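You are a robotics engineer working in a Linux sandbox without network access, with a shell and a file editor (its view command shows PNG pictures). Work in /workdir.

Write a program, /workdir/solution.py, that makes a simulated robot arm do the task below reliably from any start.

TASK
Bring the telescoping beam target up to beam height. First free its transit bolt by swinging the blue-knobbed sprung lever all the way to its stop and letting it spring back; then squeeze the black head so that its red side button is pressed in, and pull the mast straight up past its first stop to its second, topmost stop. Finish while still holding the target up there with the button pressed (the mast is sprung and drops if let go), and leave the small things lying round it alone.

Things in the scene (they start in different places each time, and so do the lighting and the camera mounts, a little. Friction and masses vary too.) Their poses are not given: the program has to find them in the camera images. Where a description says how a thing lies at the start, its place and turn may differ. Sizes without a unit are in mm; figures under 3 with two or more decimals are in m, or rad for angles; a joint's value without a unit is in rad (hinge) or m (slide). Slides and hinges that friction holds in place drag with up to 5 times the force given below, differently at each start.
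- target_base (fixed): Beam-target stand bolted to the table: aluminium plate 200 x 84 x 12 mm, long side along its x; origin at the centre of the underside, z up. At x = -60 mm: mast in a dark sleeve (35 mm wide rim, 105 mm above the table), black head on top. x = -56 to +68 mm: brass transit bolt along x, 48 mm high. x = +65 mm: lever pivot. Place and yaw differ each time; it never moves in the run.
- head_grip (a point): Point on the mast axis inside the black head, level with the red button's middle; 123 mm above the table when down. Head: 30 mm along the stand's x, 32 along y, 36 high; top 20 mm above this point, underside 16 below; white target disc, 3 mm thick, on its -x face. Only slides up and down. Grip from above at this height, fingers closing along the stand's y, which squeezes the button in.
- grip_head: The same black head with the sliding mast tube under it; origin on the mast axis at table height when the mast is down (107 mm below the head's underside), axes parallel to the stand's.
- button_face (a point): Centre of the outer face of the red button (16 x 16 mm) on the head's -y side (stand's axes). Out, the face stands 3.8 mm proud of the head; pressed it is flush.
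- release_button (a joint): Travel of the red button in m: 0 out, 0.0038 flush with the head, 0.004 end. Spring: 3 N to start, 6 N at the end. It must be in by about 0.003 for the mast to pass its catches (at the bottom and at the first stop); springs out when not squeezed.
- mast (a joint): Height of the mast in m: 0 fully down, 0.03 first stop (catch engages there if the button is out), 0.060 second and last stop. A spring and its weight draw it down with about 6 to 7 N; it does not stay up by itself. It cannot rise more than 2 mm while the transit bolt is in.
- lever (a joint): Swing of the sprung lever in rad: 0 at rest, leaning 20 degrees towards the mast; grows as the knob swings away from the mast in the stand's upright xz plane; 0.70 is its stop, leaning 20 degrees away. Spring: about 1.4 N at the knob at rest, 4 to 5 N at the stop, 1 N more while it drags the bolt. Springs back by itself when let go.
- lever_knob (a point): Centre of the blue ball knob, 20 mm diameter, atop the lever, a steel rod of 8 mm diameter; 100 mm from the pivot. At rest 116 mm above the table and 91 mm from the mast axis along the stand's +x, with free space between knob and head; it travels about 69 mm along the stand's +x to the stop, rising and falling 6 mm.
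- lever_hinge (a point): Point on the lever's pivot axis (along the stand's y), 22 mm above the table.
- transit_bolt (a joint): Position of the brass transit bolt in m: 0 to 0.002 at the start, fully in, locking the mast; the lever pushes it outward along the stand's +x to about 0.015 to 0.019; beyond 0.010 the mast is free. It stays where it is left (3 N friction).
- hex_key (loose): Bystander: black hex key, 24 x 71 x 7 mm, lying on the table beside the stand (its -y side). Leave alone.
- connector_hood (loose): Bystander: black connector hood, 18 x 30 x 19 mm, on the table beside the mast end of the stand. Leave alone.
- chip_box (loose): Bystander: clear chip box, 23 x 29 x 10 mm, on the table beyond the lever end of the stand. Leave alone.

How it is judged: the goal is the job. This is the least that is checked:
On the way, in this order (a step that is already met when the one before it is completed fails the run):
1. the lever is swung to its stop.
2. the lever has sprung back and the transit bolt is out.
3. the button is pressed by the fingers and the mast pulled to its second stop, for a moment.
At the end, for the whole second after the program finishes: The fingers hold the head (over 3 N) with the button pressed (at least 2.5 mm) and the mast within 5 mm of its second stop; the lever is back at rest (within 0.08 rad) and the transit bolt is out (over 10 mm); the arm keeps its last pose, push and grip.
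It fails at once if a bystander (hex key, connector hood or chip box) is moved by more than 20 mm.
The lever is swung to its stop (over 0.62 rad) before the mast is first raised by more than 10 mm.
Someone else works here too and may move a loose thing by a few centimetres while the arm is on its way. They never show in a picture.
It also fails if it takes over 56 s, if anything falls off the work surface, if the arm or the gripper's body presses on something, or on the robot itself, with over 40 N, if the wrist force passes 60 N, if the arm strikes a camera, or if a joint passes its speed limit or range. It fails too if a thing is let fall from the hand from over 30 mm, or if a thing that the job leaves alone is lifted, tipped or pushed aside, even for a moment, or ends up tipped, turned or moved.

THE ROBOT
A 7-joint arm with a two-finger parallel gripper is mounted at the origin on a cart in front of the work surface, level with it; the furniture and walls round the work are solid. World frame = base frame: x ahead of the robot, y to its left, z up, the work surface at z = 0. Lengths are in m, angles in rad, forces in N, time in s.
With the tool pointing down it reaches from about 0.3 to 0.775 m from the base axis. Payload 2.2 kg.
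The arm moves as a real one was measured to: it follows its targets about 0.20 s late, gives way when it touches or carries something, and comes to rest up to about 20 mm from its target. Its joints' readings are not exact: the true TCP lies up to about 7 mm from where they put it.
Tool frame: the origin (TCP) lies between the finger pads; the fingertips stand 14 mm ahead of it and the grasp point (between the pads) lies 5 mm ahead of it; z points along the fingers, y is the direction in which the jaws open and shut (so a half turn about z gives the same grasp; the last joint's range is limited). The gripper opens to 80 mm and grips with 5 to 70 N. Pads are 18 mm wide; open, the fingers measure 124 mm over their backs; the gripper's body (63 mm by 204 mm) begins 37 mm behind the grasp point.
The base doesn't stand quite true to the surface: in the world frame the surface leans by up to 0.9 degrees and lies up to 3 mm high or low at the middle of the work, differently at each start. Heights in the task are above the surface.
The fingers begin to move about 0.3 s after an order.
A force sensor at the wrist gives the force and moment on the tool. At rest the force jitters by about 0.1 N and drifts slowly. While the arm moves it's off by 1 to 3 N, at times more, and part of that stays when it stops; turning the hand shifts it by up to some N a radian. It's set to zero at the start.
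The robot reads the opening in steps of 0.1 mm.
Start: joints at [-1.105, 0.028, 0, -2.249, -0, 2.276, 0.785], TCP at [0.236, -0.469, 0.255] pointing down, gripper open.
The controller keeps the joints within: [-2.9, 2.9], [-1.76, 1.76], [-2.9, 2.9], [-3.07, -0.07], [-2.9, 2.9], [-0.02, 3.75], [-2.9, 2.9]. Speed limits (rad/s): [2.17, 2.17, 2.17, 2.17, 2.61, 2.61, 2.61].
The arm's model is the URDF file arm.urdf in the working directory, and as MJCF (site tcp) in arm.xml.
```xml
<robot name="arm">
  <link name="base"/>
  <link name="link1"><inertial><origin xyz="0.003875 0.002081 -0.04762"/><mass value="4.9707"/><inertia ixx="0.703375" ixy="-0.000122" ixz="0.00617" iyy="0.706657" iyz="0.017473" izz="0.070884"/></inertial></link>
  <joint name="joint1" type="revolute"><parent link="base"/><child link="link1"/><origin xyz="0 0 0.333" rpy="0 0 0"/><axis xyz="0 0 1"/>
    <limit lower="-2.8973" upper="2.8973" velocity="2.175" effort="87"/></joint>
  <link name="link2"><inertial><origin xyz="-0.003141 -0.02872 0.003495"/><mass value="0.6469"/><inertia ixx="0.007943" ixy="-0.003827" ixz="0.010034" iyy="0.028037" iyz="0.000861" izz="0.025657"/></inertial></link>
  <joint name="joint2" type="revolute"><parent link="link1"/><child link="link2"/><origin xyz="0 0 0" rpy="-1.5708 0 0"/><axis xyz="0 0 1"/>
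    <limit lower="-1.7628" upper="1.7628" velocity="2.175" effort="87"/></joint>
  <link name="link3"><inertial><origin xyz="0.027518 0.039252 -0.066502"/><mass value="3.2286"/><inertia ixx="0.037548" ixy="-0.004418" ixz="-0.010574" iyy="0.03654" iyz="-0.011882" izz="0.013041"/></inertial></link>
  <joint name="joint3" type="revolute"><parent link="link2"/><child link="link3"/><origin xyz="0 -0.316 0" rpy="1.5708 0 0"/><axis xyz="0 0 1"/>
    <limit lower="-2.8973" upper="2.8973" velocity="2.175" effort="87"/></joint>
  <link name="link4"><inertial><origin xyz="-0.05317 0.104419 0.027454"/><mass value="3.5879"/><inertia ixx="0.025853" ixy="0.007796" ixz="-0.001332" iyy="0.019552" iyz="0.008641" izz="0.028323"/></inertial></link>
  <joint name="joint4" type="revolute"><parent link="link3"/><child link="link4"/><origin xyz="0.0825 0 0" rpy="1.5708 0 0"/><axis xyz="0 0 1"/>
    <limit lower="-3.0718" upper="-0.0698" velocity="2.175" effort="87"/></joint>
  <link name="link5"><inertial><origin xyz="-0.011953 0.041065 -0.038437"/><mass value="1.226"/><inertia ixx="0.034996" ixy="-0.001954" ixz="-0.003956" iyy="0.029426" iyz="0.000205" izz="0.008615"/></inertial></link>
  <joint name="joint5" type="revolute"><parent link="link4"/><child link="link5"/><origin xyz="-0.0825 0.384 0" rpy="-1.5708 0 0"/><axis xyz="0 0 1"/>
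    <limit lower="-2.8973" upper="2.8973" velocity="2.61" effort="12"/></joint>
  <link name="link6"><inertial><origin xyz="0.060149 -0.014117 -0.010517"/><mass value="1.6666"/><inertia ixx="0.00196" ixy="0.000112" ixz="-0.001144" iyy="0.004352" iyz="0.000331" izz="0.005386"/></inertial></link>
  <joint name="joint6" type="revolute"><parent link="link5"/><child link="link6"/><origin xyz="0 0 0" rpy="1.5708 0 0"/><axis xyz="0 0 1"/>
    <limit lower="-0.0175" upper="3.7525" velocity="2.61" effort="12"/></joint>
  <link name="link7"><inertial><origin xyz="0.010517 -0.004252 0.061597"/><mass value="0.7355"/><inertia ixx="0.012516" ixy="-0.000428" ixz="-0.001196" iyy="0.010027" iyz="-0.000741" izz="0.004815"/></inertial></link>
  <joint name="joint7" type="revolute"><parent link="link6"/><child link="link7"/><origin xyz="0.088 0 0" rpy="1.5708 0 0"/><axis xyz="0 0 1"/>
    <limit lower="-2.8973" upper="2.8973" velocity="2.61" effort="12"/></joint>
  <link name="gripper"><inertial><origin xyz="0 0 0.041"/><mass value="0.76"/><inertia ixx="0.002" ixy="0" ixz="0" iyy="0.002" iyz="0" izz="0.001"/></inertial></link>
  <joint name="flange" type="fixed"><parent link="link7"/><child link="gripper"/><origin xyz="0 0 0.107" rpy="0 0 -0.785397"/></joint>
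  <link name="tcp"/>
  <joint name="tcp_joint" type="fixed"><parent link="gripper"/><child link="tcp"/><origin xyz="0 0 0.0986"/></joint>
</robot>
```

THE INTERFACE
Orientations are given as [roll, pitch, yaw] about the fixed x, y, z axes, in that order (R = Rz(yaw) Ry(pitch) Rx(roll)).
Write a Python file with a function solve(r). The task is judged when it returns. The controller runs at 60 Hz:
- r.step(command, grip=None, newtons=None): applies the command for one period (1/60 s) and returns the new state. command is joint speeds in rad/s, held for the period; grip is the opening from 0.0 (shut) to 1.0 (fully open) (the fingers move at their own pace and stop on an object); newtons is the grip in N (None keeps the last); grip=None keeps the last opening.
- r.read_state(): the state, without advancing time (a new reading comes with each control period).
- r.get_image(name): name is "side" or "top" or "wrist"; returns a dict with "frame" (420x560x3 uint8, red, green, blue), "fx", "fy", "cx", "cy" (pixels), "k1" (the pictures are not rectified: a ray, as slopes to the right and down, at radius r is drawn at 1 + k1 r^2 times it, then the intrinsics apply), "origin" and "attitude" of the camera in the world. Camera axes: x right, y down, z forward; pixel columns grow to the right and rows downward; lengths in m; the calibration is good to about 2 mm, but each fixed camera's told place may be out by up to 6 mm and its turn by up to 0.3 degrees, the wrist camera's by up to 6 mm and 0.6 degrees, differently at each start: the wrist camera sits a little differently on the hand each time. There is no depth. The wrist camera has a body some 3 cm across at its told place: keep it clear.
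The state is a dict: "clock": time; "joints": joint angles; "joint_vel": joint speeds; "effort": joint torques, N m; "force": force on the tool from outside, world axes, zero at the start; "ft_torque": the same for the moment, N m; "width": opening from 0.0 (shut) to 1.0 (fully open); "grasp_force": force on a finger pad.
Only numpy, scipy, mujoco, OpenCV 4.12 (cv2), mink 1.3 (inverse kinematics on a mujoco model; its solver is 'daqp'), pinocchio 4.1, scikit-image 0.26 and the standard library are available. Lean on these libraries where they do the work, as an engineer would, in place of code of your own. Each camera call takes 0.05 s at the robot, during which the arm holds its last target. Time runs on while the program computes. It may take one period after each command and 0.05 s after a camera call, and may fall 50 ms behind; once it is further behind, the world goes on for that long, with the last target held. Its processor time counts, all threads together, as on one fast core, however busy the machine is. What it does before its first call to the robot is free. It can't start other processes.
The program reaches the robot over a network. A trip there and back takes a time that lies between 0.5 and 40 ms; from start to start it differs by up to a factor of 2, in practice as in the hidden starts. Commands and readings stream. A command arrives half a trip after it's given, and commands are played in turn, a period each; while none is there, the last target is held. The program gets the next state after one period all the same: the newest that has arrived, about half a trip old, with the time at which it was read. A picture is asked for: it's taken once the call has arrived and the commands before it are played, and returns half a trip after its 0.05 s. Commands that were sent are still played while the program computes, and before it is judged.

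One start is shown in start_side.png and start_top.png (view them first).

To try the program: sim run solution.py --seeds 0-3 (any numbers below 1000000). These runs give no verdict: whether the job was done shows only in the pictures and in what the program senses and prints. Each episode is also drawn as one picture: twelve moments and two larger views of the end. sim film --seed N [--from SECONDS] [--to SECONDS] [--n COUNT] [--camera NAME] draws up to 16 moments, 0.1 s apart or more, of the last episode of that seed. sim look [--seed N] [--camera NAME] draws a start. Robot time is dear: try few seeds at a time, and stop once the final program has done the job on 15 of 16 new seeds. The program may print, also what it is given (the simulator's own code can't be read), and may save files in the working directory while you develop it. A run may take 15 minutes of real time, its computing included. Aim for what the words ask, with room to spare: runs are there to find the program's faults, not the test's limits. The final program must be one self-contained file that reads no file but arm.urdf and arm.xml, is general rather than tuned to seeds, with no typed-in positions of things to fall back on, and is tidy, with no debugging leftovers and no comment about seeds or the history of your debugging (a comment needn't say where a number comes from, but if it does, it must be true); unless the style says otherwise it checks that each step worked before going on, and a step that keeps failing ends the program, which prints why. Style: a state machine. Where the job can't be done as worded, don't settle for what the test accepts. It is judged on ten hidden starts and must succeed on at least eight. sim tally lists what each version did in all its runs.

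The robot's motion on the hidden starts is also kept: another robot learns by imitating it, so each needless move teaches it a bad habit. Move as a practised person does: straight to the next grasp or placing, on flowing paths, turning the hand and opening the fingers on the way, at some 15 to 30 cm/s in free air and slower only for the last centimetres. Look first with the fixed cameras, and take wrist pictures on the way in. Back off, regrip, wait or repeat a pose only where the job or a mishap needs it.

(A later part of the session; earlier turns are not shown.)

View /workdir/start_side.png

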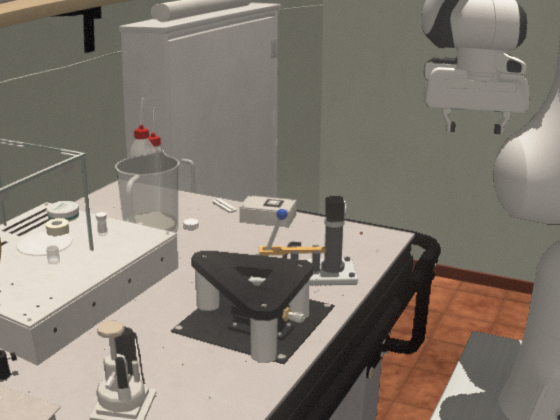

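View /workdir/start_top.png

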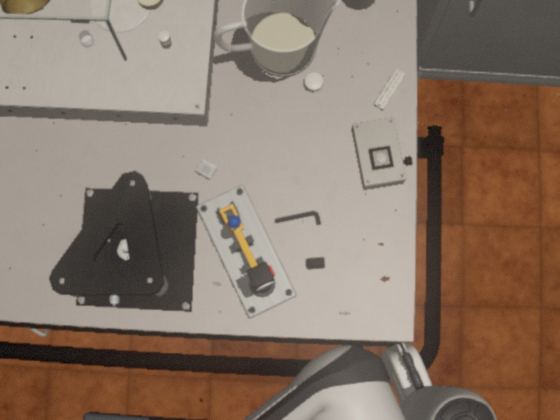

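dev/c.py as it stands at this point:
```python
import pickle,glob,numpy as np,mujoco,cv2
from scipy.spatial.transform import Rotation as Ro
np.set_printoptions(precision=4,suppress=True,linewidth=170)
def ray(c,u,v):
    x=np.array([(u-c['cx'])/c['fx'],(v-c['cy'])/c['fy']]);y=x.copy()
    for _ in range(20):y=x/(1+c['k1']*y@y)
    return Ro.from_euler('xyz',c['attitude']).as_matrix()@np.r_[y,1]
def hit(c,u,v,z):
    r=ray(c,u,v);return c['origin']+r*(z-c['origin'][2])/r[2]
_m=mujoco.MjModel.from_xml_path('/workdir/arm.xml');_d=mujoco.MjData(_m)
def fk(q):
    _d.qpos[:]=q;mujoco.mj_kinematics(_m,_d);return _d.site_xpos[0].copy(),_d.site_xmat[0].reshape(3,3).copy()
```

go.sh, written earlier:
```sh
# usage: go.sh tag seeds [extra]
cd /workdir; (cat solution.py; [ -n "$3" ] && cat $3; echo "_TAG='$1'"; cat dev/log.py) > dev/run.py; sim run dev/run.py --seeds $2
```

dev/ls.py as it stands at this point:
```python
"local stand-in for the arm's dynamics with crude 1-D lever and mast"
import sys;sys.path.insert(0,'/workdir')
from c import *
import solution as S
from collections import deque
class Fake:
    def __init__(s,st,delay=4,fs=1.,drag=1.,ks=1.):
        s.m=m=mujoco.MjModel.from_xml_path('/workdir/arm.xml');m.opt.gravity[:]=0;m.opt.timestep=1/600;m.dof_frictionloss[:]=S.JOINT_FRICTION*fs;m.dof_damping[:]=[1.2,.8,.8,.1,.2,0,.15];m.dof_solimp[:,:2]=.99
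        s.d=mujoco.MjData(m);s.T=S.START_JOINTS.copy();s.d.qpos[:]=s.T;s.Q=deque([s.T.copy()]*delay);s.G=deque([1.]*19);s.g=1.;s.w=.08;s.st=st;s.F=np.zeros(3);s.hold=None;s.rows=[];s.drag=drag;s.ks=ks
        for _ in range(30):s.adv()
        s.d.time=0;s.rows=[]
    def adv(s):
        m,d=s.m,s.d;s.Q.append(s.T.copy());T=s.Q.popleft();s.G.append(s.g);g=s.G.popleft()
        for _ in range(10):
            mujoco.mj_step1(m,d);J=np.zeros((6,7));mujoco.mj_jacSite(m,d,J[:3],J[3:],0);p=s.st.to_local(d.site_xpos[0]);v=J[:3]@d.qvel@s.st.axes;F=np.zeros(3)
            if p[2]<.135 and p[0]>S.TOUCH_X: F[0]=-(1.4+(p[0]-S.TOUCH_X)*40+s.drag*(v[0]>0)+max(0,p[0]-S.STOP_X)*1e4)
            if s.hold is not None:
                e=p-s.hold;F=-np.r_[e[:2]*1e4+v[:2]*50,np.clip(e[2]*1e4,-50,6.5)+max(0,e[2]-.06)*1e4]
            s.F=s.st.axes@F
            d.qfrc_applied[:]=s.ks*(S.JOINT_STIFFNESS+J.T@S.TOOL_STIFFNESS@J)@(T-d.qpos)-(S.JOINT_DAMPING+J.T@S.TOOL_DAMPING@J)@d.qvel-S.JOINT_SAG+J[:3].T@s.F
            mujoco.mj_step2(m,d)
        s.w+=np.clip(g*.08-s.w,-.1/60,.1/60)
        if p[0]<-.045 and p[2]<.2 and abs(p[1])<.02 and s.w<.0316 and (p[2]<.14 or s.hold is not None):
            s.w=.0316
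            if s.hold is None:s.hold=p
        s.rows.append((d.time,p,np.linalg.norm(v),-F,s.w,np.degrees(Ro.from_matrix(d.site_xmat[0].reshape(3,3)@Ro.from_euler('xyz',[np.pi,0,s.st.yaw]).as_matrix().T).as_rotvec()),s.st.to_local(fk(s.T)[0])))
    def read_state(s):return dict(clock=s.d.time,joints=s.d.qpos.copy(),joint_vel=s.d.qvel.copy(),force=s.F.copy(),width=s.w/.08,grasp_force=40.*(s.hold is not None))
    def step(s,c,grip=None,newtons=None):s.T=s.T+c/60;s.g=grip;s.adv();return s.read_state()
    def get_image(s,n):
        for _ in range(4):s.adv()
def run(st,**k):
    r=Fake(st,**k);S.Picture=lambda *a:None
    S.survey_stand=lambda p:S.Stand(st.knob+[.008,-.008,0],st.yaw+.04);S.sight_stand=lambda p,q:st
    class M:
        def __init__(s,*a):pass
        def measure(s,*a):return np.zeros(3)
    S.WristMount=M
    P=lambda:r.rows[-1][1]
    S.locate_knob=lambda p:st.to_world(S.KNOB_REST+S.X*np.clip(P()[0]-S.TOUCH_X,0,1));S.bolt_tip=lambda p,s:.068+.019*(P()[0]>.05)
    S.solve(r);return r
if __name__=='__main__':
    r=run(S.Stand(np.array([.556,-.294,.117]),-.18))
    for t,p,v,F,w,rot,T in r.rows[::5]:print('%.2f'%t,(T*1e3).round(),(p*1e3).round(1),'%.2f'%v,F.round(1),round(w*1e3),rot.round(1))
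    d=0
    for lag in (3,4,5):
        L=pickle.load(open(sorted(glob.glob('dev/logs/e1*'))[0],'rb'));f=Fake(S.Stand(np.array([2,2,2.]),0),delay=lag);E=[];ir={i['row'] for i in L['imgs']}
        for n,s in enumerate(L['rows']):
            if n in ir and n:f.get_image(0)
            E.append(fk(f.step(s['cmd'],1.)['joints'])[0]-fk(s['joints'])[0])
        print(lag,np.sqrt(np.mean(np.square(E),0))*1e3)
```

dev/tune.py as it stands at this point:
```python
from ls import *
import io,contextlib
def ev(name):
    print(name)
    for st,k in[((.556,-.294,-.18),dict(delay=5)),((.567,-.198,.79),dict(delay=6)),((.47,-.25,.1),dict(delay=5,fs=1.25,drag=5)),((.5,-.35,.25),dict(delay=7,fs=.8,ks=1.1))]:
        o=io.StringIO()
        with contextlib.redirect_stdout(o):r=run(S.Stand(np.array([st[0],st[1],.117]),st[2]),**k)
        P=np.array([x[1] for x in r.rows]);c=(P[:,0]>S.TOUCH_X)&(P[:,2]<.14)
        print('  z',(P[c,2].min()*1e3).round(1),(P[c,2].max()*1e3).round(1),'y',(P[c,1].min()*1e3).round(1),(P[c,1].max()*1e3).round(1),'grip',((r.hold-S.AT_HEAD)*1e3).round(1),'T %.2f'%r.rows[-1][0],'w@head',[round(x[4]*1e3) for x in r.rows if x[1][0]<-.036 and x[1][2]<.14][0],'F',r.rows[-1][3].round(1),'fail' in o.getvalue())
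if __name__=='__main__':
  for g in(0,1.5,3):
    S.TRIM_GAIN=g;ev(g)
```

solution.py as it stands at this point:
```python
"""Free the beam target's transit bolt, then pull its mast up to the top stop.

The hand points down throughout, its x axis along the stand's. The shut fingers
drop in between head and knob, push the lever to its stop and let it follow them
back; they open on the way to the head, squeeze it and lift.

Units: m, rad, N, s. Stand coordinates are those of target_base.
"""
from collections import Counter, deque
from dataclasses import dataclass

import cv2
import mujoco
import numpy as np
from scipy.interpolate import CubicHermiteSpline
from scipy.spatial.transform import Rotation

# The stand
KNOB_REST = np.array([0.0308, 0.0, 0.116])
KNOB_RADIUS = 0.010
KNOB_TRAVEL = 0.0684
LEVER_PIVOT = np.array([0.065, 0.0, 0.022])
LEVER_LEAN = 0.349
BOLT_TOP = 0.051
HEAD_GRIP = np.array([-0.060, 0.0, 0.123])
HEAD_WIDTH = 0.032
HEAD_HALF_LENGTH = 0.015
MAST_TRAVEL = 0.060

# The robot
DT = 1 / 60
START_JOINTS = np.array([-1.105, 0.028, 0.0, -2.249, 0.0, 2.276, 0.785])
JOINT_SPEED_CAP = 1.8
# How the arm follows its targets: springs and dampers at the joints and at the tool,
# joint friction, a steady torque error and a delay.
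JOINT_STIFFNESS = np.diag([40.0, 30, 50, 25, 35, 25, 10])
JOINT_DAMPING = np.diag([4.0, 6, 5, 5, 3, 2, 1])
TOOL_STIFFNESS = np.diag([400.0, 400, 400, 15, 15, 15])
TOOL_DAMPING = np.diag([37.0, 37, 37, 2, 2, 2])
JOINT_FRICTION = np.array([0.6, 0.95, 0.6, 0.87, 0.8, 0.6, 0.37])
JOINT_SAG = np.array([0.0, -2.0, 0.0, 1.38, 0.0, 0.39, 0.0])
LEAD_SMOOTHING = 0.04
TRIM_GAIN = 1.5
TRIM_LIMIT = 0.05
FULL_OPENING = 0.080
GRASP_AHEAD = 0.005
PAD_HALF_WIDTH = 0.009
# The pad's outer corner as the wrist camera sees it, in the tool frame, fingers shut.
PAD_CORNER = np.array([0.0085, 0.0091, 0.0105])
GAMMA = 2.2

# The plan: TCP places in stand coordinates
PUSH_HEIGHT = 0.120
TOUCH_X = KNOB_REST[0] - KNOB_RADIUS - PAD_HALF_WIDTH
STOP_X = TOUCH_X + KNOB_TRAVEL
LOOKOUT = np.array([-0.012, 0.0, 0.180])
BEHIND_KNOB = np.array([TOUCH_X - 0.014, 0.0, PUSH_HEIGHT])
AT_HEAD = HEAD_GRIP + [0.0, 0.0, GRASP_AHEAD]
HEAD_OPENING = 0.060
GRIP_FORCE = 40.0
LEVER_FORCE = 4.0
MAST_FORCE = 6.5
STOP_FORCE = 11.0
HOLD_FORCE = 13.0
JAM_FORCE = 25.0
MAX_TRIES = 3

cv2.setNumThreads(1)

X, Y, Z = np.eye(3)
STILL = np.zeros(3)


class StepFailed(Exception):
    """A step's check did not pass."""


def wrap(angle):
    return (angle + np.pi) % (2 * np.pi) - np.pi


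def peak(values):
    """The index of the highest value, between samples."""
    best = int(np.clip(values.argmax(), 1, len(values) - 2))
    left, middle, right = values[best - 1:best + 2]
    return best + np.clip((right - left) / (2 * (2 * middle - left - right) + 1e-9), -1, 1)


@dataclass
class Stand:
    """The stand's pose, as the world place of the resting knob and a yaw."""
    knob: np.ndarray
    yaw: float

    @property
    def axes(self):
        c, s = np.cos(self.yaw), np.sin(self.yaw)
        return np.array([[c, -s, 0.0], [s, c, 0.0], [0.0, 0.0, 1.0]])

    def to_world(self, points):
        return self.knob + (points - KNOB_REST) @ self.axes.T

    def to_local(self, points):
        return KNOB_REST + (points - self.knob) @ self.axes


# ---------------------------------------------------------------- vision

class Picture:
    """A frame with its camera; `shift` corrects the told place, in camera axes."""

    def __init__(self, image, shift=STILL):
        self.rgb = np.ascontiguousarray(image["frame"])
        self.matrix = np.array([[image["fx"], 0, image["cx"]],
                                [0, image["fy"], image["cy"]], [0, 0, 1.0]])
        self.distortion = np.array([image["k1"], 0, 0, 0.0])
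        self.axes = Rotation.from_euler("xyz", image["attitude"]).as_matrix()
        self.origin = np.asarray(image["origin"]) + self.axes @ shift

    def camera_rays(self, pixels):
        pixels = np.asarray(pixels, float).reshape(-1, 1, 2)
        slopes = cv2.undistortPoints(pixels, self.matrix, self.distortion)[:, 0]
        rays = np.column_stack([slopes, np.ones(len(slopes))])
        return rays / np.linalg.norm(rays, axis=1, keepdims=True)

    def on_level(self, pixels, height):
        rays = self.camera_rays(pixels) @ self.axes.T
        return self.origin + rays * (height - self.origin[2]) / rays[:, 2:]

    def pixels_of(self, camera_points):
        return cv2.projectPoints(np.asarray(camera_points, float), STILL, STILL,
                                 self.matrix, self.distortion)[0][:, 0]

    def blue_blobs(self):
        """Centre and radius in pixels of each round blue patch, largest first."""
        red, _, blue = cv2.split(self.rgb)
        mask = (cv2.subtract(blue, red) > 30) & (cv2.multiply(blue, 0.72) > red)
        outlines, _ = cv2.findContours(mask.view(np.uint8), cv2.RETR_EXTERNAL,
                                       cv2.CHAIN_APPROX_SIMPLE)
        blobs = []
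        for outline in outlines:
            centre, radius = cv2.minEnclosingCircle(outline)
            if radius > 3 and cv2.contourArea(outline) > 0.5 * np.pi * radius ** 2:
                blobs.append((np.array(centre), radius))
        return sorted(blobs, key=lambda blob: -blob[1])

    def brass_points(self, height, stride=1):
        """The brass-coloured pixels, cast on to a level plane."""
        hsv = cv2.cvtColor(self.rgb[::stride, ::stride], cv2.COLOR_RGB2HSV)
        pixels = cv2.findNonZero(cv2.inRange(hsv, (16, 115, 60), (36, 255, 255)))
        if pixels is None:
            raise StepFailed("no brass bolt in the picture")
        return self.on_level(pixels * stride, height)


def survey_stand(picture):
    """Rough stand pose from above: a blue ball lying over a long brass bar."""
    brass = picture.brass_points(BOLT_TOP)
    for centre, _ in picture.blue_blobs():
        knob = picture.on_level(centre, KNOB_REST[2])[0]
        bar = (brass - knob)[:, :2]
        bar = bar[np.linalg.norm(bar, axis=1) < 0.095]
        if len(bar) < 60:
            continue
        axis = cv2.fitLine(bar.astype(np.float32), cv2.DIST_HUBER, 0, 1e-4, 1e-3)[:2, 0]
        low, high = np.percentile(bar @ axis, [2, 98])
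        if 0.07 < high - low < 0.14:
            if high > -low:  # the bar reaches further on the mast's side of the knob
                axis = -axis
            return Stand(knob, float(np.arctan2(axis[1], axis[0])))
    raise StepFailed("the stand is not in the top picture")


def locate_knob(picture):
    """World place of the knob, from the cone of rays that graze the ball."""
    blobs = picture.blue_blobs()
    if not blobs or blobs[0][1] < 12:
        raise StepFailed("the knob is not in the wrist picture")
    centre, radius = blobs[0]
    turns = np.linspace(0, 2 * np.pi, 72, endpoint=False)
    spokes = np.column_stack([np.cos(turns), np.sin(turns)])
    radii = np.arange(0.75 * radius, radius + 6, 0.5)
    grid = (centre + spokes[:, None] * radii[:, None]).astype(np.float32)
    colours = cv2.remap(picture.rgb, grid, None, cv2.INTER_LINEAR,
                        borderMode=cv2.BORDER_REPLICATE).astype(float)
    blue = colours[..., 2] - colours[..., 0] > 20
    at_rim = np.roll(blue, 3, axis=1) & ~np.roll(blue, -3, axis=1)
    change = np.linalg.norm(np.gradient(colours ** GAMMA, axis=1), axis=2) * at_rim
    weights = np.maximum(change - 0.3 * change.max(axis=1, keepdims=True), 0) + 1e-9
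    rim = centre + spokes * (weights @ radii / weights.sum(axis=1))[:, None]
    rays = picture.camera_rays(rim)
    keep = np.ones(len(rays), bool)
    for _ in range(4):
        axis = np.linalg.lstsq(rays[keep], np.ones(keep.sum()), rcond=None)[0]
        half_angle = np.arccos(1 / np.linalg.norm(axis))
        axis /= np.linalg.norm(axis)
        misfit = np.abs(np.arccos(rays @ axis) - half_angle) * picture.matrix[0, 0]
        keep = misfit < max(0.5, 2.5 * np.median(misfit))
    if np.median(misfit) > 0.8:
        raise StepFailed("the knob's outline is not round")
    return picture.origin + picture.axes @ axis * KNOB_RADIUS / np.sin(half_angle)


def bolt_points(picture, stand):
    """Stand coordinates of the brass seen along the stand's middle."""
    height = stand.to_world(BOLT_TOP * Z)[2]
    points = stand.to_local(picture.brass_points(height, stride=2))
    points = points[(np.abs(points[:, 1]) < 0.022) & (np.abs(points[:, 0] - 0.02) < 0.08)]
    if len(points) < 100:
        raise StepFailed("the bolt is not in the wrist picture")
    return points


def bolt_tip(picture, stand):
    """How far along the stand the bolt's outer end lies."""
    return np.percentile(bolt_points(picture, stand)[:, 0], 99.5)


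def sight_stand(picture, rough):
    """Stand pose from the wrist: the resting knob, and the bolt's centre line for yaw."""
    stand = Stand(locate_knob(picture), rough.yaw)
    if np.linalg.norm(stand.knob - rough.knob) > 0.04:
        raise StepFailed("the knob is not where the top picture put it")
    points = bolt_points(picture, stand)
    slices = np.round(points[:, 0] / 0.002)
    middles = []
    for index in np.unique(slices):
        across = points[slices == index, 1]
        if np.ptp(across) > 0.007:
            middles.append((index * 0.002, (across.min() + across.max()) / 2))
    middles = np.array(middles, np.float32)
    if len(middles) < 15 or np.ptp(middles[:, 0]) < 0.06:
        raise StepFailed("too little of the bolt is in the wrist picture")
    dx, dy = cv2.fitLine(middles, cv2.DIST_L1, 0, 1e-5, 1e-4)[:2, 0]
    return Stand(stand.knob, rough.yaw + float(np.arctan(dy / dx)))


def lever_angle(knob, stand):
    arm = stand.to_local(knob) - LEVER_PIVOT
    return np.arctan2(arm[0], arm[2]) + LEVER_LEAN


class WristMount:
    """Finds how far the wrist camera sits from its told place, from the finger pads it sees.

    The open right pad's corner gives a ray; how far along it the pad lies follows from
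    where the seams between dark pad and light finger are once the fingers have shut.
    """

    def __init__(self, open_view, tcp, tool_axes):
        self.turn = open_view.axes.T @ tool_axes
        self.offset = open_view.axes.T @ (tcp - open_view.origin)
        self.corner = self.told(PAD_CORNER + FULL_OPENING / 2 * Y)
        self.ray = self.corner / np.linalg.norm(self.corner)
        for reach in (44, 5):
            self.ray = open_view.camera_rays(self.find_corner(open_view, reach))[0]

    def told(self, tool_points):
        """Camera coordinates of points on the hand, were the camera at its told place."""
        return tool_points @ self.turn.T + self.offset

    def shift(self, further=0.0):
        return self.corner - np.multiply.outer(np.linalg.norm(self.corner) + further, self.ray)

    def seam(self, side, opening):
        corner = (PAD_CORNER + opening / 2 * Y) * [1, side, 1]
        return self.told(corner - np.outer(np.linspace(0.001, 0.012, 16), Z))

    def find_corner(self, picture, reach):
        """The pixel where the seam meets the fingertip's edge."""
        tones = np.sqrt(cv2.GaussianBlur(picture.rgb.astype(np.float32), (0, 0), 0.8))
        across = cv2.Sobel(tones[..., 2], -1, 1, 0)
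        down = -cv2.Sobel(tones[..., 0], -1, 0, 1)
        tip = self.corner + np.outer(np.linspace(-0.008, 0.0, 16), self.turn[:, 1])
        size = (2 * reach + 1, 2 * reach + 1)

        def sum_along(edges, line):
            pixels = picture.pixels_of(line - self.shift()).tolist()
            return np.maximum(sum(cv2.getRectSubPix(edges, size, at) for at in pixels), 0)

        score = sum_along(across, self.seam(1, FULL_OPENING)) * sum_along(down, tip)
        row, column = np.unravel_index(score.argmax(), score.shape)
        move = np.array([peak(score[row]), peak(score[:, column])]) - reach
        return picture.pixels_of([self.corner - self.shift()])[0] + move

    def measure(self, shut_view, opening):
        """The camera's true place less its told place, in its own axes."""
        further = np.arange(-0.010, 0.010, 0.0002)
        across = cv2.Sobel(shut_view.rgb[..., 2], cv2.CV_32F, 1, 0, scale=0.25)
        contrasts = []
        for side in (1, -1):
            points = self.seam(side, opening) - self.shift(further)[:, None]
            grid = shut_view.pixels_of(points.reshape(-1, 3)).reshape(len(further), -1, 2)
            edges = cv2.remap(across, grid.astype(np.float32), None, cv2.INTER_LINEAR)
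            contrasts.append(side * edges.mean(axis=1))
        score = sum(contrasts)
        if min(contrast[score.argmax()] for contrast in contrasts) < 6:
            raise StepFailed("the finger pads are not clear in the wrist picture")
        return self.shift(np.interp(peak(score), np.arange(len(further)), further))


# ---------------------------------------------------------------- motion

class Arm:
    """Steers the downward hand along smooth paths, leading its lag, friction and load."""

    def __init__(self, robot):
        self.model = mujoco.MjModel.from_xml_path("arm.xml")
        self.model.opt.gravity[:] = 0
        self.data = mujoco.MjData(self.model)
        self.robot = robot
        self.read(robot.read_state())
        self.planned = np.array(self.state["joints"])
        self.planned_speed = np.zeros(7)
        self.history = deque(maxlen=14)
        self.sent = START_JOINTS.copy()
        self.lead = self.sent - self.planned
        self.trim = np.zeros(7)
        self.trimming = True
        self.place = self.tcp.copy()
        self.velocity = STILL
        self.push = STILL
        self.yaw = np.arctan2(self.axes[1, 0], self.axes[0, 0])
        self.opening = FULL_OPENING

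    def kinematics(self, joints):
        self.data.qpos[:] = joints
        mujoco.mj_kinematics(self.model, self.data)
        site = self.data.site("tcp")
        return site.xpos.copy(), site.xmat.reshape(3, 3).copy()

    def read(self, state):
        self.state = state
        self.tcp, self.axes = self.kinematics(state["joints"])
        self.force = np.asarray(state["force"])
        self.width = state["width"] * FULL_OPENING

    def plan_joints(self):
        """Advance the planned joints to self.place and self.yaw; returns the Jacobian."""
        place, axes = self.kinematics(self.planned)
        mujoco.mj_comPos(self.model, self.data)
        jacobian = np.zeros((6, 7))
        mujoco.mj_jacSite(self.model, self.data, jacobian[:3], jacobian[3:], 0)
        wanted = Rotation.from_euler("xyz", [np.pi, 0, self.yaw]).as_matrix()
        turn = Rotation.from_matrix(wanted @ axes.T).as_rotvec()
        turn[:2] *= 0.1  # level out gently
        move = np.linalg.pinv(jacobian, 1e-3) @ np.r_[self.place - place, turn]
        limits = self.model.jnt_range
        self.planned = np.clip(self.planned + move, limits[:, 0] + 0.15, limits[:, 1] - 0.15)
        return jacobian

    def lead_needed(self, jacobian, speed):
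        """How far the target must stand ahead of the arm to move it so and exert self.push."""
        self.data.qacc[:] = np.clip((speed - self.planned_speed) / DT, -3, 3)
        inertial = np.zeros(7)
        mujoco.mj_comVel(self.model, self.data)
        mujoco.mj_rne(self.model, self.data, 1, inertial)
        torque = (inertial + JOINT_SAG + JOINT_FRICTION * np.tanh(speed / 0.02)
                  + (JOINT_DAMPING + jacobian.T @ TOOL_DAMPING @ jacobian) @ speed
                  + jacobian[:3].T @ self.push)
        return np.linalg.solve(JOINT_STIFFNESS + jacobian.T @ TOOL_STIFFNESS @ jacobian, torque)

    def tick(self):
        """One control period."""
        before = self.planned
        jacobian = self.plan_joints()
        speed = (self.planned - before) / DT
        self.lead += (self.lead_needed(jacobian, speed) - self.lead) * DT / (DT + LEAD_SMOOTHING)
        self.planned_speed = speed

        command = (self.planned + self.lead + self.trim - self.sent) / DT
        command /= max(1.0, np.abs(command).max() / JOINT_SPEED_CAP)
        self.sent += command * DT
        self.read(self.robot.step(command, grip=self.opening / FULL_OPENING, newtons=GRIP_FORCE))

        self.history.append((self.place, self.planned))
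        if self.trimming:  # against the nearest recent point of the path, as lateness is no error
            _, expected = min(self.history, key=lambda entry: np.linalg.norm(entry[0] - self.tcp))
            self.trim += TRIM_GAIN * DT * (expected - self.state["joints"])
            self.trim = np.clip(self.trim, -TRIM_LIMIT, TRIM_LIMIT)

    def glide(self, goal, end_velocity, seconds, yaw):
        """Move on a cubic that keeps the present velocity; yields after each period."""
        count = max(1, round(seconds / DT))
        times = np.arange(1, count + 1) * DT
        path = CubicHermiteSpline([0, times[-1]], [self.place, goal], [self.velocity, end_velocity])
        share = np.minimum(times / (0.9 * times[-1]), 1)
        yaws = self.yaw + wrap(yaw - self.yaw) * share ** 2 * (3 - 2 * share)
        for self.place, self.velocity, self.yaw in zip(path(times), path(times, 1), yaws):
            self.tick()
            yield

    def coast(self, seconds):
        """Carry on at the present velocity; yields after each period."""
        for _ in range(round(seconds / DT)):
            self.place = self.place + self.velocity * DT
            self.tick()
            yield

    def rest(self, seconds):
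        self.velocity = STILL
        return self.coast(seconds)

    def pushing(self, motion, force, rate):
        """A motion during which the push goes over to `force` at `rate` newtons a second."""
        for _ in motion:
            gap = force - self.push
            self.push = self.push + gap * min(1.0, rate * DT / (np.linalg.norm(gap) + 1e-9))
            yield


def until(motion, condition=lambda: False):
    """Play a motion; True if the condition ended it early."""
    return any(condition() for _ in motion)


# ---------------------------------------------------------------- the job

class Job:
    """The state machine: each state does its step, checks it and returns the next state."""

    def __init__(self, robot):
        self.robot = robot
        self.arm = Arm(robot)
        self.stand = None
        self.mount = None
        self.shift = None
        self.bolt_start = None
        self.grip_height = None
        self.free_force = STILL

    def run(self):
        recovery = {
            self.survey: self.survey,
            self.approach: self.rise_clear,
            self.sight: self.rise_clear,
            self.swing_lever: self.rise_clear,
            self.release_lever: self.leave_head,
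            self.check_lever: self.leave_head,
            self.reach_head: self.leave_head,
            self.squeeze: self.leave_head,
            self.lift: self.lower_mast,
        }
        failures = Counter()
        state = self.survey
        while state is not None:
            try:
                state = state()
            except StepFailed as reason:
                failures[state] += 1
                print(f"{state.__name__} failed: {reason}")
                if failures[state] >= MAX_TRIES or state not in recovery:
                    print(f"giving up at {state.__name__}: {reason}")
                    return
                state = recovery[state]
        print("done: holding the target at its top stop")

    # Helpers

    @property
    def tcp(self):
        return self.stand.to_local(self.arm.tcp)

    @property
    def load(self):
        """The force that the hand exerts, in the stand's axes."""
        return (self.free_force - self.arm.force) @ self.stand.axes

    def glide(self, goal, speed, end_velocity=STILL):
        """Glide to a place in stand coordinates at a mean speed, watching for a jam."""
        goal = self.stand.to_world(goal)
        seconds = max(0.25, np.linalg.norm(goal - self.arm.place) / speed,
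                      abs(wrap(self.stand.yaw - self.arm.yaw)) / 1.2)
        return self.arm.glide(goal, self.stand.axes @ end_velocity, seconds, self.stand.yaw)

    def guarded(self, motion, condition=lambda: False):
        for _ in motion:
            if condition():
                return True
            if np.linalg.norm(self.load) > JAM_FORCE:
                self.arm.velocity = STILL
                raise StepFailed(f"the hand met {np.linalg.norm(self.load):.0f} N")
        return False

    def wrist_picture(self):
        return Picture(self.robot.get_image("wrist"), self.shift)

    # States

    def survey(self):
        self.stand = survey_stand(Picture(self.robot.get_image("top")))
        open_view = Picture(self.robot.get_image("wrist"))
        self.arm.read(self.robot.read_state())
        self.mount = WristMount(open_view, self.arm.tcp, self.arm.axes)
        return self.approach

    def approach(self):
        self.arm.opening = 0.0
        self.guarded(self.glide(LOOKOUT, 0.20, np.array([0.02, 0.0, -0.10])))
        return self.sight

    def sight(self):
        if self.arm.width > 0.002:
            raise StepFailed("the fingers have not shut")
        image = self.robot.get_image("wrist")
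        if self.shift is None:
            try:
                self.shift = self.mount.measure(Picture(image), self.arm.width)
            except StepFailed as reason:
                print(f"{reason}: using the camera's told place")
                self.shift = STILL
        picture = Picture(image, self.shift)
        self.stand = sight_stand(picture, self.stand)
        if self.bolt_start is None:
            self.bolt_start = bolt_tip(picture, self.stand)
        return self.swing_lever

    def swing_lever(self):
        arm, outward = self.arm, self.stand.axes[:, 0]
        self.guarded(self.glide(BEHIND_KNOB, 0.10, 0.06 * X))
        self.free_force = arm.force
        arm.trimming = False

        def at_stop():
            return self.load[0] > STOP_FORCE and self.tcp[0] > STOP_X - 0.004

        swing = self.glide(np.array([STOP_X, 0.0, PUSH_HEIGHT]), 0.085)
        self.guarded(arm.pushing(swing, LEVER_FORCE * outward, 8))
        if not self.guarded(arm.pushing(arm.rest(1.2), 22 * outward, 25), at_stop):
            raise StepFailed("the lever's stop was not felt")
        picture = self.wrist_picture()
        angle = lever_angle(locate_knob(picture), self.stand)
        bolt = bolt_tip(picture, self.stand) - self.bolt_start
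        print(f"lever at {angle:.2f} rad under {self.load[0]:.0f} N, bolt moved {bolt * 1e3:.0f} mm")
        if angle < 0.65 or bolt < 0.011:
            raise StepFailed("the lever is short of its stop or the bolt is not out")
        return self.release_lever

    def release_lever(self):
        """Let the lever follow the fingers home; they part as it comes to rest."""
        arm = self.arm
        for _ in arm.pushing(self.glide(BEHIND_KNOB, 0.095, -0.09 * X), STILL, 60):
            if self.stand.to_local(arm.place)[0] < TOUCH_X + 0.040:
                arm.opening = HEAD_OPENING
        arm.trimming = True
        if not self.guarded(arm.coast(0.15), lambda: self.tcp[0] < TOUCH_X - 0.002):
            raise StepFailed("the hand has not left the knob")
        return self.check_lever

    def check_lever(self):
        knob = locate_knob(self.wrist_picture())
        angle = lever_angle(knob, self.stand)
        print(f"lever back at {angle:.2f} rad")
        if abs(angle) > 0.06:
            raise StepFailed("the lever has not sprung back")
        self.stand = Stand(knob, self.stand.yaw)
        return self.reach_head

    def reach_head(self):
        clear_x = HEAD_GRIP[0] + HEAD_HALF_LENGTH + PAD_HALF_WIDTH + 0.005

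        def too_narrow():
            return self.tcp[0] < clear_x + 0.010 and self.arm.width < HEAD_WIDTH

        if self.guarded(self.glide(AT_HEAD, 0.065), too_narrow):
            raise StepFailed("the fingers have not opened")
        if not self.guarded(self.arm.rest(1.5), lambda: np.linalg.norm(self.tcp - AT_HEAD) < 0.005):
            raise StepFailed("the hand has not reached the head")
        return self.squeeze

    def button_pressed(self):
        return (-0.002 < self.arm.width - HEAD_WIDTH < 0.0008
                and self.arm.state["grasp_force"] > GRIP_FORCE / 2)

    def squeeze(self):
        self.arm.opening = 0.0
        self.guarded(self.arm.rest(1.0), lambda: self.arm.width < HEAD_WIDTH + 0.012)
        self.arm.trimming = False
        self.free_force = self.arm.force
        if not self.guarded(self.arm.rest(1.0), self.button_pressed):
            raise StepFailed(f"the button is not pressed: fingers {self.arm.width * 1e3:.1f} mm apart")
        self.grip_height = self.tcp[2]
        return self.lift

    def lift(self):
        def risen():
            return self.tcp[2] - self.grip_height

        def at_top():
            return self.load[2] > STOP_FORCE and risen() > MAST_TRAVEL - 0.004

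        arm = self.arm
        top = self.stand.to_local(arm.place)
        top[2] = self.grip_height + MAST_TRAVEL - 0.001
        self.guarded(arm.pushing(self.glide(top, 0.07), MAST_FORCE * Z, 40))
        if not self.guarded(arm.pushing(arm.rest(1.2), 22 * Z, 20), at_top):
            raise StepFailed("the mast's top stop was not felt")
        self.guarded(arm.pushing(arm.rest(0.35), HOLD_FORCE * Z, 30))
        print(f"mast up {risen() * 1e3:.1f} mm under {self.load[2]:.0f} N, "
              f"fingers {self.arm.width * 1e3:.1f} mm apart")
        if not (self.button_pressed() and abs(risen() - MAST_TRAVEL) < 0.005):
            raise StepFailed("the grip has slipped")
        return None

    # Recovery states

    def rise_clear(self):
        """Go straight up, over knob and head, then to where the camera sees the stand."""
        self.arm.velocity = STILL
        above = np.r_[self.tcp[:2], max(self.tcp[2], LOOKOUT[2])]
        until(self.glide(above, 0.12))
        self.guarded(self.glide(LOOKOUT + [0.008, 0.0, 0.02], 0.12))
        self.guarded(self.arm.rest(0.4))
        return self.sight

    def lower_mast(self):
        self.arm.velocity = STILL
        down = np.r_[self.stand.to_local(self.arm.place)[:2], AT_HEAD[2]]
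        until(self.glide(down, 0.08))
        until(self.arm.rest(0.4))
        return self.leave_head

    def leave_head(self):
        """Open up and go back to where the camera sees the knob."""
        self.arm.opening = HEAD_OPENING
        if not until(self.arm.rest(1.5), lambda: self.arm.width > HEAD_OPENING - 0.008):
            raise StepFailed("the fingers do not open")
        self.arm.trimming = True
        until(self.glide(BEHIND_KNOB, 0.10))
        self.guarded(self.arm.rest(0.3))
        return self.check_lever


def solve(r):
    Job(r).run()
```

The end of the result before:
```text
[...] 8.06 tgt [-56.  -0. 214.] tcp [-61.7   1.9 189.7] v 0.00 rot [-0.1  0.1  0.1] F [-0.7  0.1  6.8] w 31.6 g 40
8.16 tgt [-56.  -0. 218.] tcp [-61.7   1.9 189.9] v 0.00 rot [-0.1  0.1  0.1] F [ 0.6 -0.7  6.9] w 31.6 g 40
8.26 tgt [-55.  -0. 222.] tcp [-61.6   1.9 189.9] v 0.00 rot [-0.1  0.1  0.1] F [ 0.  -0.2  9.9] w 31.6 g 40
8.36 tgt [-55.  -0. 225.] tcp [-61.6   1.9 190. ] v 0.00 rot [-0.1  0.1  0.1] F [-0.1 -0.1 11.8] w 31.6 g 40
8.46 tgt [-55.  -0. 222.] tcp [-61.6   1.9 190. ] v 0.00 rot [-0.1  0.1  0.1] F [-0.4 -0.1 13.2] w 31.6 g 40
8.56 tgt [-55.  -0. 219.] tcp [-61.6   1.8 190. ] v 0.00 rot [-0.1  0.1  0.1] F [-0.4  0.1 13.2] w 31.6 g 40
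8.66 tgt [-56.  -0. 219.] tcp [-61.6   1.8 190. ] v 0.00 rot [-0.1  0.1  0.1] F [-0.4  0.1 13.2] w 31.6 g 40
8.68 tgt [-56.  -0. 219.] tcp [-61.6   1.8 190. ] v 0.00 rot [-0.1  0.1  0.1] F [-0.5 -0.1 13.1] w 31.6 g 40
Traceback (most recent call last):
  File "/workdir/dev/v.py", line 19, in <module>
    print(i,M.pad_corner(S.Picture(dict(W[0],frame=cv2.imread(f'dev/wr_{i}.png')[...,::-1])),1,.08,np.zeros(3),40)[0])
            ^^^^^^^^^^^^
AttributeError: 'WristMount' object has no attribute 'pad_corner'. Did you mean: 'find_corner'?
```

View /workdir/pics/film_7_3.png

```bash
cd /workdir; python3 - <<'E'
s=open('solution.py').read()
a=s.index("class Job:");b=s.index("def solve(r)")
s=s[:a]+'''class Job:
    """The state machine: each state does its step, checks it and returns the next state."""

    def __init__(self, robot):
        self.robot = robot
        self.arm = Arm(robot)
        self.stand = None
        self.mount = None
        self.shift = None
        self.grip_height = None
        self.free_force = STILL

    def run(self):
        recovery = {
            self.survey: self.survey,
            self.approach: self.rise_clear,
            self.sight: self.rise_clear,
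            self.swing_lever: self.rise_clear,
            self.release_lever: self.leave_head,
            self.check_lever: self.leave_head,
            self.reach_head: self.leave_head,
            self.squeeze: self.leave_head,
            self.lift: self.lower_mast,
        }
        failures = Counter()
        state = self.survey
        while state is not None:
            try:
                state = state()
            except StepFailed as reason:
                failures[state] += 1
                if failures[state] >= MAX_TRIES or state not in recovery:
                    print(f"giving up at {state.__name__}: {reason}")
                    return
                print(f"{state.__name__} failed, trying again: {reason}")
                self.arm.velocity = STILL
                state = recovery[state]
        print("done: holding the target at its top stop")

    # Helpers

    @property
    def tcp(self):
        return self.stand.to_local(self.arm.tcp)

    @property
    def load(self):
        """The force that the hand exerts, in the stand's axes."""
        return (self.free_force - self.arm.force) @ self.stand.axes

    def glide(self, goal, speed, end_velocity=STILL):
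        """A motion to a place in stand coordinates, at a mean speed."""
        goal = self.stand.to_world(goal)
        seconds = max(0.25, np.linalg.norm(goal - self.arm.place) / speed,
                      abs(wrap(self.stand.yaw - self.arm.yaw)) / 1.2)
        return self.arm.glide(goal, self.stand.axes @ end_velocity, seconds, self.stand.yaw)

    def pushing(self, motion, force, rate):
        return self.arm.pushing(motion, self.stand.axes @ force, rate)

    def guarded(self, motion, condition=lambda: False):
        """Play a motion, failing on a jam; True if the condition ended it early."""
        for _ in motion:
            if condition():
                return True
            if np.linalg.norm(self.load) > JAM_FORCE:
                raise StepFailed(f"the hand met {np.linalg.norm(self.load):.0f} N")
        return False

    def wrist_picture(self):
        return Picture(self.robot.get_image("wrist"), self.shift)

    def button_pressed(self):
        return (-0.002 < self.arm.width - HEAD_WIDTH < 0.0006
                and self.arm.state["grasp_force"] > GRIP_FORCE / 2)

    # States

    def survey(self):
        self.stand = survey_stand(Picture(self.robot.get_image("top")))
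        open_view = Picture(self.robot.get_image("wrist"))
        self.arm.read(self.robot.read_state())
        self.mount = WristMount(open_view, self.arm.tcp, self.arm.axes)
        return self.approach

    def approach(self):
        self.arm.opening = 0.0
        self.guarded(self.glide(LOOKOUT, 0.20, np.array([0.02, 0.0, -0.10])))
        return self.sight

    def sight(self):
        """Find the stand as seen from the fingers, on the way down."""
        if self.arm.width > 0.002:
            raise StepFailed("the fingers have not shut")
        image = self.robot.get_image("wrist")
        if self.shift is None:
            try:
                self.shift = self.mount.measure(Picture(image), self.arm.width)
            except StepFailed as reason:
                print(f"{reason}: using the camera's told place")
                self.shift = STILL
        self.stand = sight_stand(Picture(image, self.shift), self.stand)
        return self.swing_lever

    def swing_lever(self):
        self.guarded(self.glide(BEHIND_KNOB, 0.10, np.array([0.07, 0.0, -0.015])))
        self.free_force = self.arm.force
        self.arm.trimming = False

        def at_stop():
            return self.load[0] > STOP_FORCE and self.tcp[0] > AT_STOP[0] - 0.006

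        self.guarded(self.pushing(self.glide(AT_STOP, 0.095, 0.025 * X), SWING_PUSH, 14))
        if not self.guarded(self.pushing(self.arm.coast(1.0), STOP_PUSH, 25), at_stop):
            raise StepFailed("the lever's stop was not felt")
        self.arm.velocity = STILL
        picture = self.wrist_picture()
        angle = lever_angle(locate_knob(picture), self.stand)
        bolt = bolt_travel(picture, self.stand)
        print(f"lever at {angle:.2f} rad under {self.load[0]:.0f} N, bolt out {bolt * 1e3:.0f} mm")
        if angle < 0.65 or bolt < 0.012:
            raise StepFailed("the lever is short of its stop or the bolt is not out")
        return self.release_lever

    def release_lever(self):
        """Let the lever's spring bring it home behind the fingers; they part as it gets there."""
        arm = self.arm
        for _ in self.pushing(self.glide(PAST_KNOB, 0.105, -0.09 * X), STILL, 80):
            if self.stand.to_local(arm.place)[0] < TOUCH_X + 0.038:
                arm.opening = HEAD_OPENING
        arm.trimming = True
        if not self.guarded(arm.coast(0.15), lambda: self.tcp[0] < TOUCH_X - 0.002):
            raise StepFailed("the hand has not left the knob")
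        return self.check_lever

    def check_lever(self):
        knob = locate_knob(self.wrist_picture())
        angle = lever_angle(knob, self.stand)
        print(f"lever back at {angle:.2f} rad")
        if abs(angle) > 0.06:
            raise StepFailed("the lever has not sprung back")
        self.stand = Stand(knob, self.stand.yaw)
        return self.reach_head

    def reach_head(self):
        """Slide the open fingers round the head; as they start late, order them shut early."""
        arm = self.arm
        near_head = HEAD_GRIP[0] + HEAD_HALF_LENGTH + PAD_HALF_WIDTH + 0.012

        def blocked():
            if np.linalg.norm(self.tcp - AT_HEAD) < 0.012:
                arm.opening = 0.0
            return self.tcp[0] < near_head and arm.width < HEAD_WIDTH

        def arrived():
            return np.linalg.norm(self.tcp - AT_HEAD) < 0.005

        if self.guarded(self.glide(AT_HEAD, 0.07), blocked):
            raise StepFailed("the fingers have not opened")
        if not self.guarded(arm.rest(1.0), arrived):
            raise StepFailed("the hand has not reached the head")
        return self.squeeze

    def squeeze(self):
        arm = self.arm
        arm.opening = 0.0
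        arm.trimming = False
        if arm.width > HEAD_WIDTH + 0.012:
            self.free_force = arm.force
        if not self.guarded(arm.rest(1.5), self.button_pressed):
            raise StepFailed(f"the button is not pressed: fingers {arm.width * 1e3:.1f} mm apart")
        self.grip_height = self.tcp[2]
        return self.lift

    def lift(self):
        arm = self.arm

        def risen():
            return self.tcp[2] - self.grip_height

        def at_top():
            return self.load[2] > TOP_FORCE and risen() > MAST_TRAVEL - 0.004

        top = np.r_[self.tcp[:2], self.grip_height + MAST_TRAVEL - 0.002]
        self.guarded(self.pushing(self.glide(top, 0.075, 0.03 * Z), MAST_FORCE * Z, 40))
        if not self.guarded(self.pushing(arm.coast(1.0), HOLD_FORCE * Z, 20), at_top):
            raise StepFailed("the mast's top stop was not felt")
        self.guarded(self.pushing(arm.rest(0.3), HOLD_FORCE * Z, 20))
        print(f"mast up {risen() * 1e3:.1f} mm under {self.load[2]:.0f} N, "
              f"fingers {arm.width * 1e3:.1f} mm apart")
        if not (self.button_pressed() and abs(risen() - MAST_TRAVEL) < 0.004):
            raise StepFailed("the grip has slipped")
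        return None

    # Recovery states

    def rise_clear(self):
        """Ease off, go up above knob and head, then to where the camera sees the stand."""
        above = np.r_[self.tcp[:2], max(self.tcp[2], LOOKOUT[2])]
        until(self.pushing(self.glide(above, 0.08), STILL, 80))
        self.arm.trimming = True
        self.guarded(self.glide(LOOKOUT + [0.010, 0.0, 0.015], 0.12))
        self.guarded(self.arm.rest(0.2))
        return self.sight

    def lower_mast(self):
        down = np.r_[self.tcp[:2], self.grip_height]
        until(self.pushing(self.glide(down, 0.06), MAST_FORCE * Z, 40))
        until(self.pushing(self.arm.rest(0.3), STILL, 40))
        return self.leave_head

    def leave_head(self):
        """Open up and go back to where the camera sees the knob."""
        self.arm.opening = HEAD_OPENING
        until(self.arm.rest(0.4))
        if not until(self.arm.rest(1.5), lambda: self.arm.width > HEAD_OPENING - 0.008):
            raise StepFailed("the fingers do not open")
        self.arm.trimming = True
        until(self.glide(PAST_KNOB, 0.08))
        self.guarded(self.arm.rest(0.2))
        return self.check_lever


'''+s[b:]
a=s.index("PUSH_HEIGHT =");b=s.index("MAX_TRIES")
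s=s[:a]+'''TOUCH_X = KNOB_REST[0] - KNOB_RADIUS - PAD_HALF_WIDTH
LOOKOUT = np.array([-0.012, 0.0, 0.180])
BEHIND_KNOB = np.array([TOUCH_X - 0.012, 0.0, 0.121])
AT_STOP = np.array([TOUCH_X + KNOB_TRAVEL, 0.0, 0.119])
PAST_KNOB = np.array([TOUCH_X - 0.014, 0.0, 0.124])
AT_HEAD = HEAD_GRIP + [0.0, 0.0, GRASP_AHEAD]
HEAD_OPENING = 0.060

# The plan: forces. The pushes bear down a little, as the turning ball drags the fingers up.
SWING_PUSH = np.array([5.0, 0.0, -3.0])
STOP_PUSH = np.array([13.0, 0.0, -3.0])
STOP_FORCE = 13.0
GRIP_FORCE = 40.0
MAST_FORCE = 6.5
TOP_FORCE = 11.0
HOLD_FORCE = 11.0
JAM_FORCE = 28.0
'''+s[b:]
s=s.replace('''def bolt_tip(picture, stand):
    """How far along the stand the bolt's outer end lies."""
    return np.percentile(bolt_points(picture, stand)[:, 0], 99.5)''','''def bolt_travel(picture, stand):
    """How far the bolt's outer end lies beyond where it is when fully in."""
    return np.percentile(bolt_points(picture, stand)[:, 0], 99.5) - BOLT_END''')
s=s.replace("BOLT_TOP = 0.051\n","BOLT_TOP = 0.051\nBOLT_END = 0.068\n")
open('solution.py','w').write(s)
s=open('dev/ls.py').read()
s=s.replace("S.bolt_tip=lambda p,s:.068+.019*(P()[0]>.05)","S.bolt_travel=lambda p,s:.019").replace("S.STOP_X","S.AT_STOP[0]")
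open('dev/ls.py','w').write(s)
E
sed -i 's/for g in(0,1.5,3)/for g in(1.5,)/' dev/tune.py; python3 dev/tune.py
cat > dev/s.py <<'E'
import sys;sys.path.insert(0,'/workdir')
from c import *
import solution as S
A=[]
for f in sys.argv[1:]:
    L=pickle.load(open(f,'rb'));W=[i for i in L['imgs'] if i['name']=='wrist'];R=L['rows']
    s0=S.survey_stand(S.Picture(L['imgs'][0]));M=S.WristMount(S.Picture(W[0]),*fk(W[0]['after']['joints']))
    sh=M.measure(S.Picture(W[1]),.0004);st=S.sight_stand(S.Picture(W[1],sh),s0);s2=S.Stand(S.locate_knob(S.Picture(W[-1],sh)),st.yaw)
    P=np.array([s2.to_local(fk(r['joints'])[0]) for r in R])*1e3;F=np.array([-r['force']@st.axes for r in R]);w=np.array([r['width']*80 for r in R])
    k=W[2]['row'];push=(P[:,0]>12)&(np.arange(len(P))<k);g=np.argmax((w<42)&(w>30)&(P[:,0]<-50)&(P[:,2]<140));h=np.argmax((P[:,0]<-36)&(P[:,2]<140))
    low=(P[:,0]<-10)&(np.arange(len(P))>W[1]['row'])&(np.arange(len(P))<g)
    kp=S.Picture(W[1]).blue_blobs()[0][0]
    print(f[9:],'T%.1f'%R[-1]['clock'],'shift',(sh*1e3).round(1),'top err',((s0.knob-st.knob)*1e3).round(),'%.1f'%np.degrees(s0.yaw-st.yaw),'knobpx',kp.round(),'2nd-1st',((s2.knob-st.knob)@st.axes*1e3).round(1),'kz %.1f'%(s2.knob[2]*1e3))
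    print('    push z',P[push,2].min().round(),P[push,2].max().round(),'y',np.abs(P[push,1]).max().round(1),'drag %.1f'%F[push&(P[:,0]<72),0].max(),'stop',P[k+3].round(1),'peak %.0f'%F[:g,0].max(),'minz near head %.0f'%P[low,2].min(),'w@head %.0f'%w[h],'pregrip',P[g].round(1),'end',P[-1].round(1),F[-1].round(1))
    A.append(np.r_[sh*1e3,s2.knob[2]*1e3,P[k+3,0],P[-1,:2]])
print(np.mean(A,0),np.std(A,0))
E
bash dev/go.sh r3 3-5; python3 dev/s.py dev/logs/r3*
```

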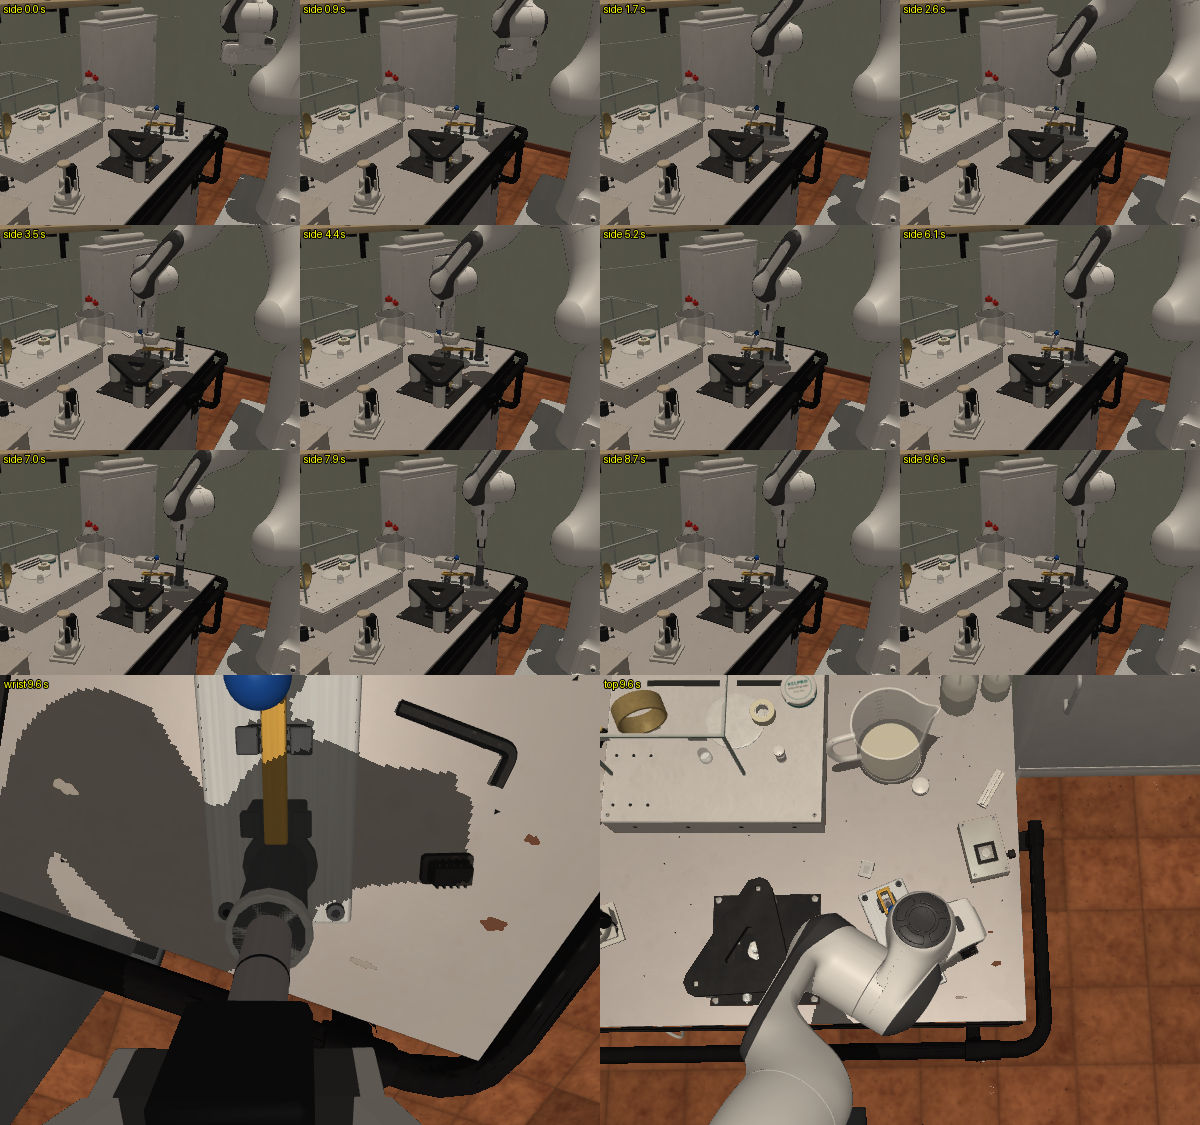

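```text
1.5
  z 110.8 121.8 y -0.9 1.1 grip [-2.5 -0.2  0.6] T 6.98 w@head 58 F [-1.5  0.9 10.3] False
  z 112.6 122.9 y -0.5 2.4 grip [-1.7 -0.1  0.4] T 7.38 w@head 60 F [-0.8  2.3 11.6] False
  z 111.9 121.0 y -1.2 1.1 grip [ 0.1 -0.1  0.4] T 6.88 w@head 60 F [-2.4  1.4 13. ] False
  z 111.5 123.6 y -0.9 2.3 grip [-3.1  0.6  0.8] T 6.60 w@head 60 F [-0.5 -0.7  9.1] False
seed 3: ran (8.33 s, 0.06 s of it while the program computed)
  peaks (forces smoothed over 0.04 s; joint_speed as a share of its limit): {'wrist_N': 16.07, 'joint_speed': 0.43}
  printed:
    lever at 0.71 rad under 13 N, bolt out 22 mm
    lever back at 0.01 rad
    mast up 60.4 mm under 12 N, fingers 31.7 mm apart
    done: holding the target at its top stop
    /workdir/dev/logs/r3_26002916.pkl
seed 4: ran (8.71 s)
  peaks (forces smoothed over 0.04 s; joint_speed as a share of its limit): {'wrist_N': 18.67, 'joint_speed': 0.25}
  printed:
    lever at 0.71 rad under 14 N, bolt out 20 mm
    lever back at 0.00 rad
    mast up 60.4 mm under 12 N, fingers 31.7 mm apart
    done: holding the target at its top stop
    /workdir/dev/logs/r3_29362757.pkl
seed 5: ran (8.44 s)
  peaks (forces smoothed over 0.04 s; joint_speed as a share of its limit): {'wrist_N': 19.15, 'joint_speed': 0.28}
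  printed:
    lever at 0.71 rad under 14 N, bolt out 22 mm
    lever back at -0.00 rad
    mast up 60.4 mm under 12 N, fingers 31.6 mm apart
    done: holding the target at its top stop
    /workdir/dev/logs/r3_25632973.pkl
seed 3 drawn, picture: /workdir/pics/film_10_3.png
seed 4 drawn, picture: /workdir/pics/film_10_4.png
seed 5 drawn, picture: /workdir/pics/film_10_5.png
3 run
r3_25632973.pkl T7.1 shift [-2.5  3.3 -1.1] top err [-2.  3. -1.] -2.3 knobpx [257. 121.] 2nd-1st [-0.2  0.7  0.2] kz 117.2
    push z 118.0 126.0 y 3.3 drag 7.6 stop [ 83.2  -3.3 123. ] peak 18 minz near head 122 w@head 58 pregrip [-60.5   0.2 128.7] end [-60.8   0.9 189.2] [-0.9  3.6 12. ]
r3_26002916.pkl T7.0 shift [-1.5 -1.3  2.2] top err [-1. -1.  0.] -1.1 knobpx [245. 143.] 2nd-1st [0.6 0.3 0.2] kz 115.9
    push z 117.0 127.0 y 2.2 drag 8.8 stop [ 83.1  -2.3 124. ] peak 15 minz near head 122 w@head 57 pregrip [-60.4  -0.1 128.3] end [-61.6   2.1 188.8] [ 0.1  2.1 11.9]
r3_29362757.pkl T7.4 shift [-1.2  1.4 -4.2] top err [-6.  3. -5.] -2.6 knobpx [250. 122.] 2nd-1st [-0.1 -0.   0.6] kz 121.3
    push z 117.0 124.0 y 2.4 drag 6.4 stop [ 83.6  -2.4 121.2] peak 17 minz near head 122 w@head 58 pregrip [-60.    0.7 128.5] end [-59.6   2.3 188.9] [-2.6  2.6 11.5]
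[ -1.7333   1.1398  -1.052  118.1548  83.3271 -60.6556   1.7603] [0.5621 1.8952 2.6244 2.303  0.2205 0.8004 0.6081]
```

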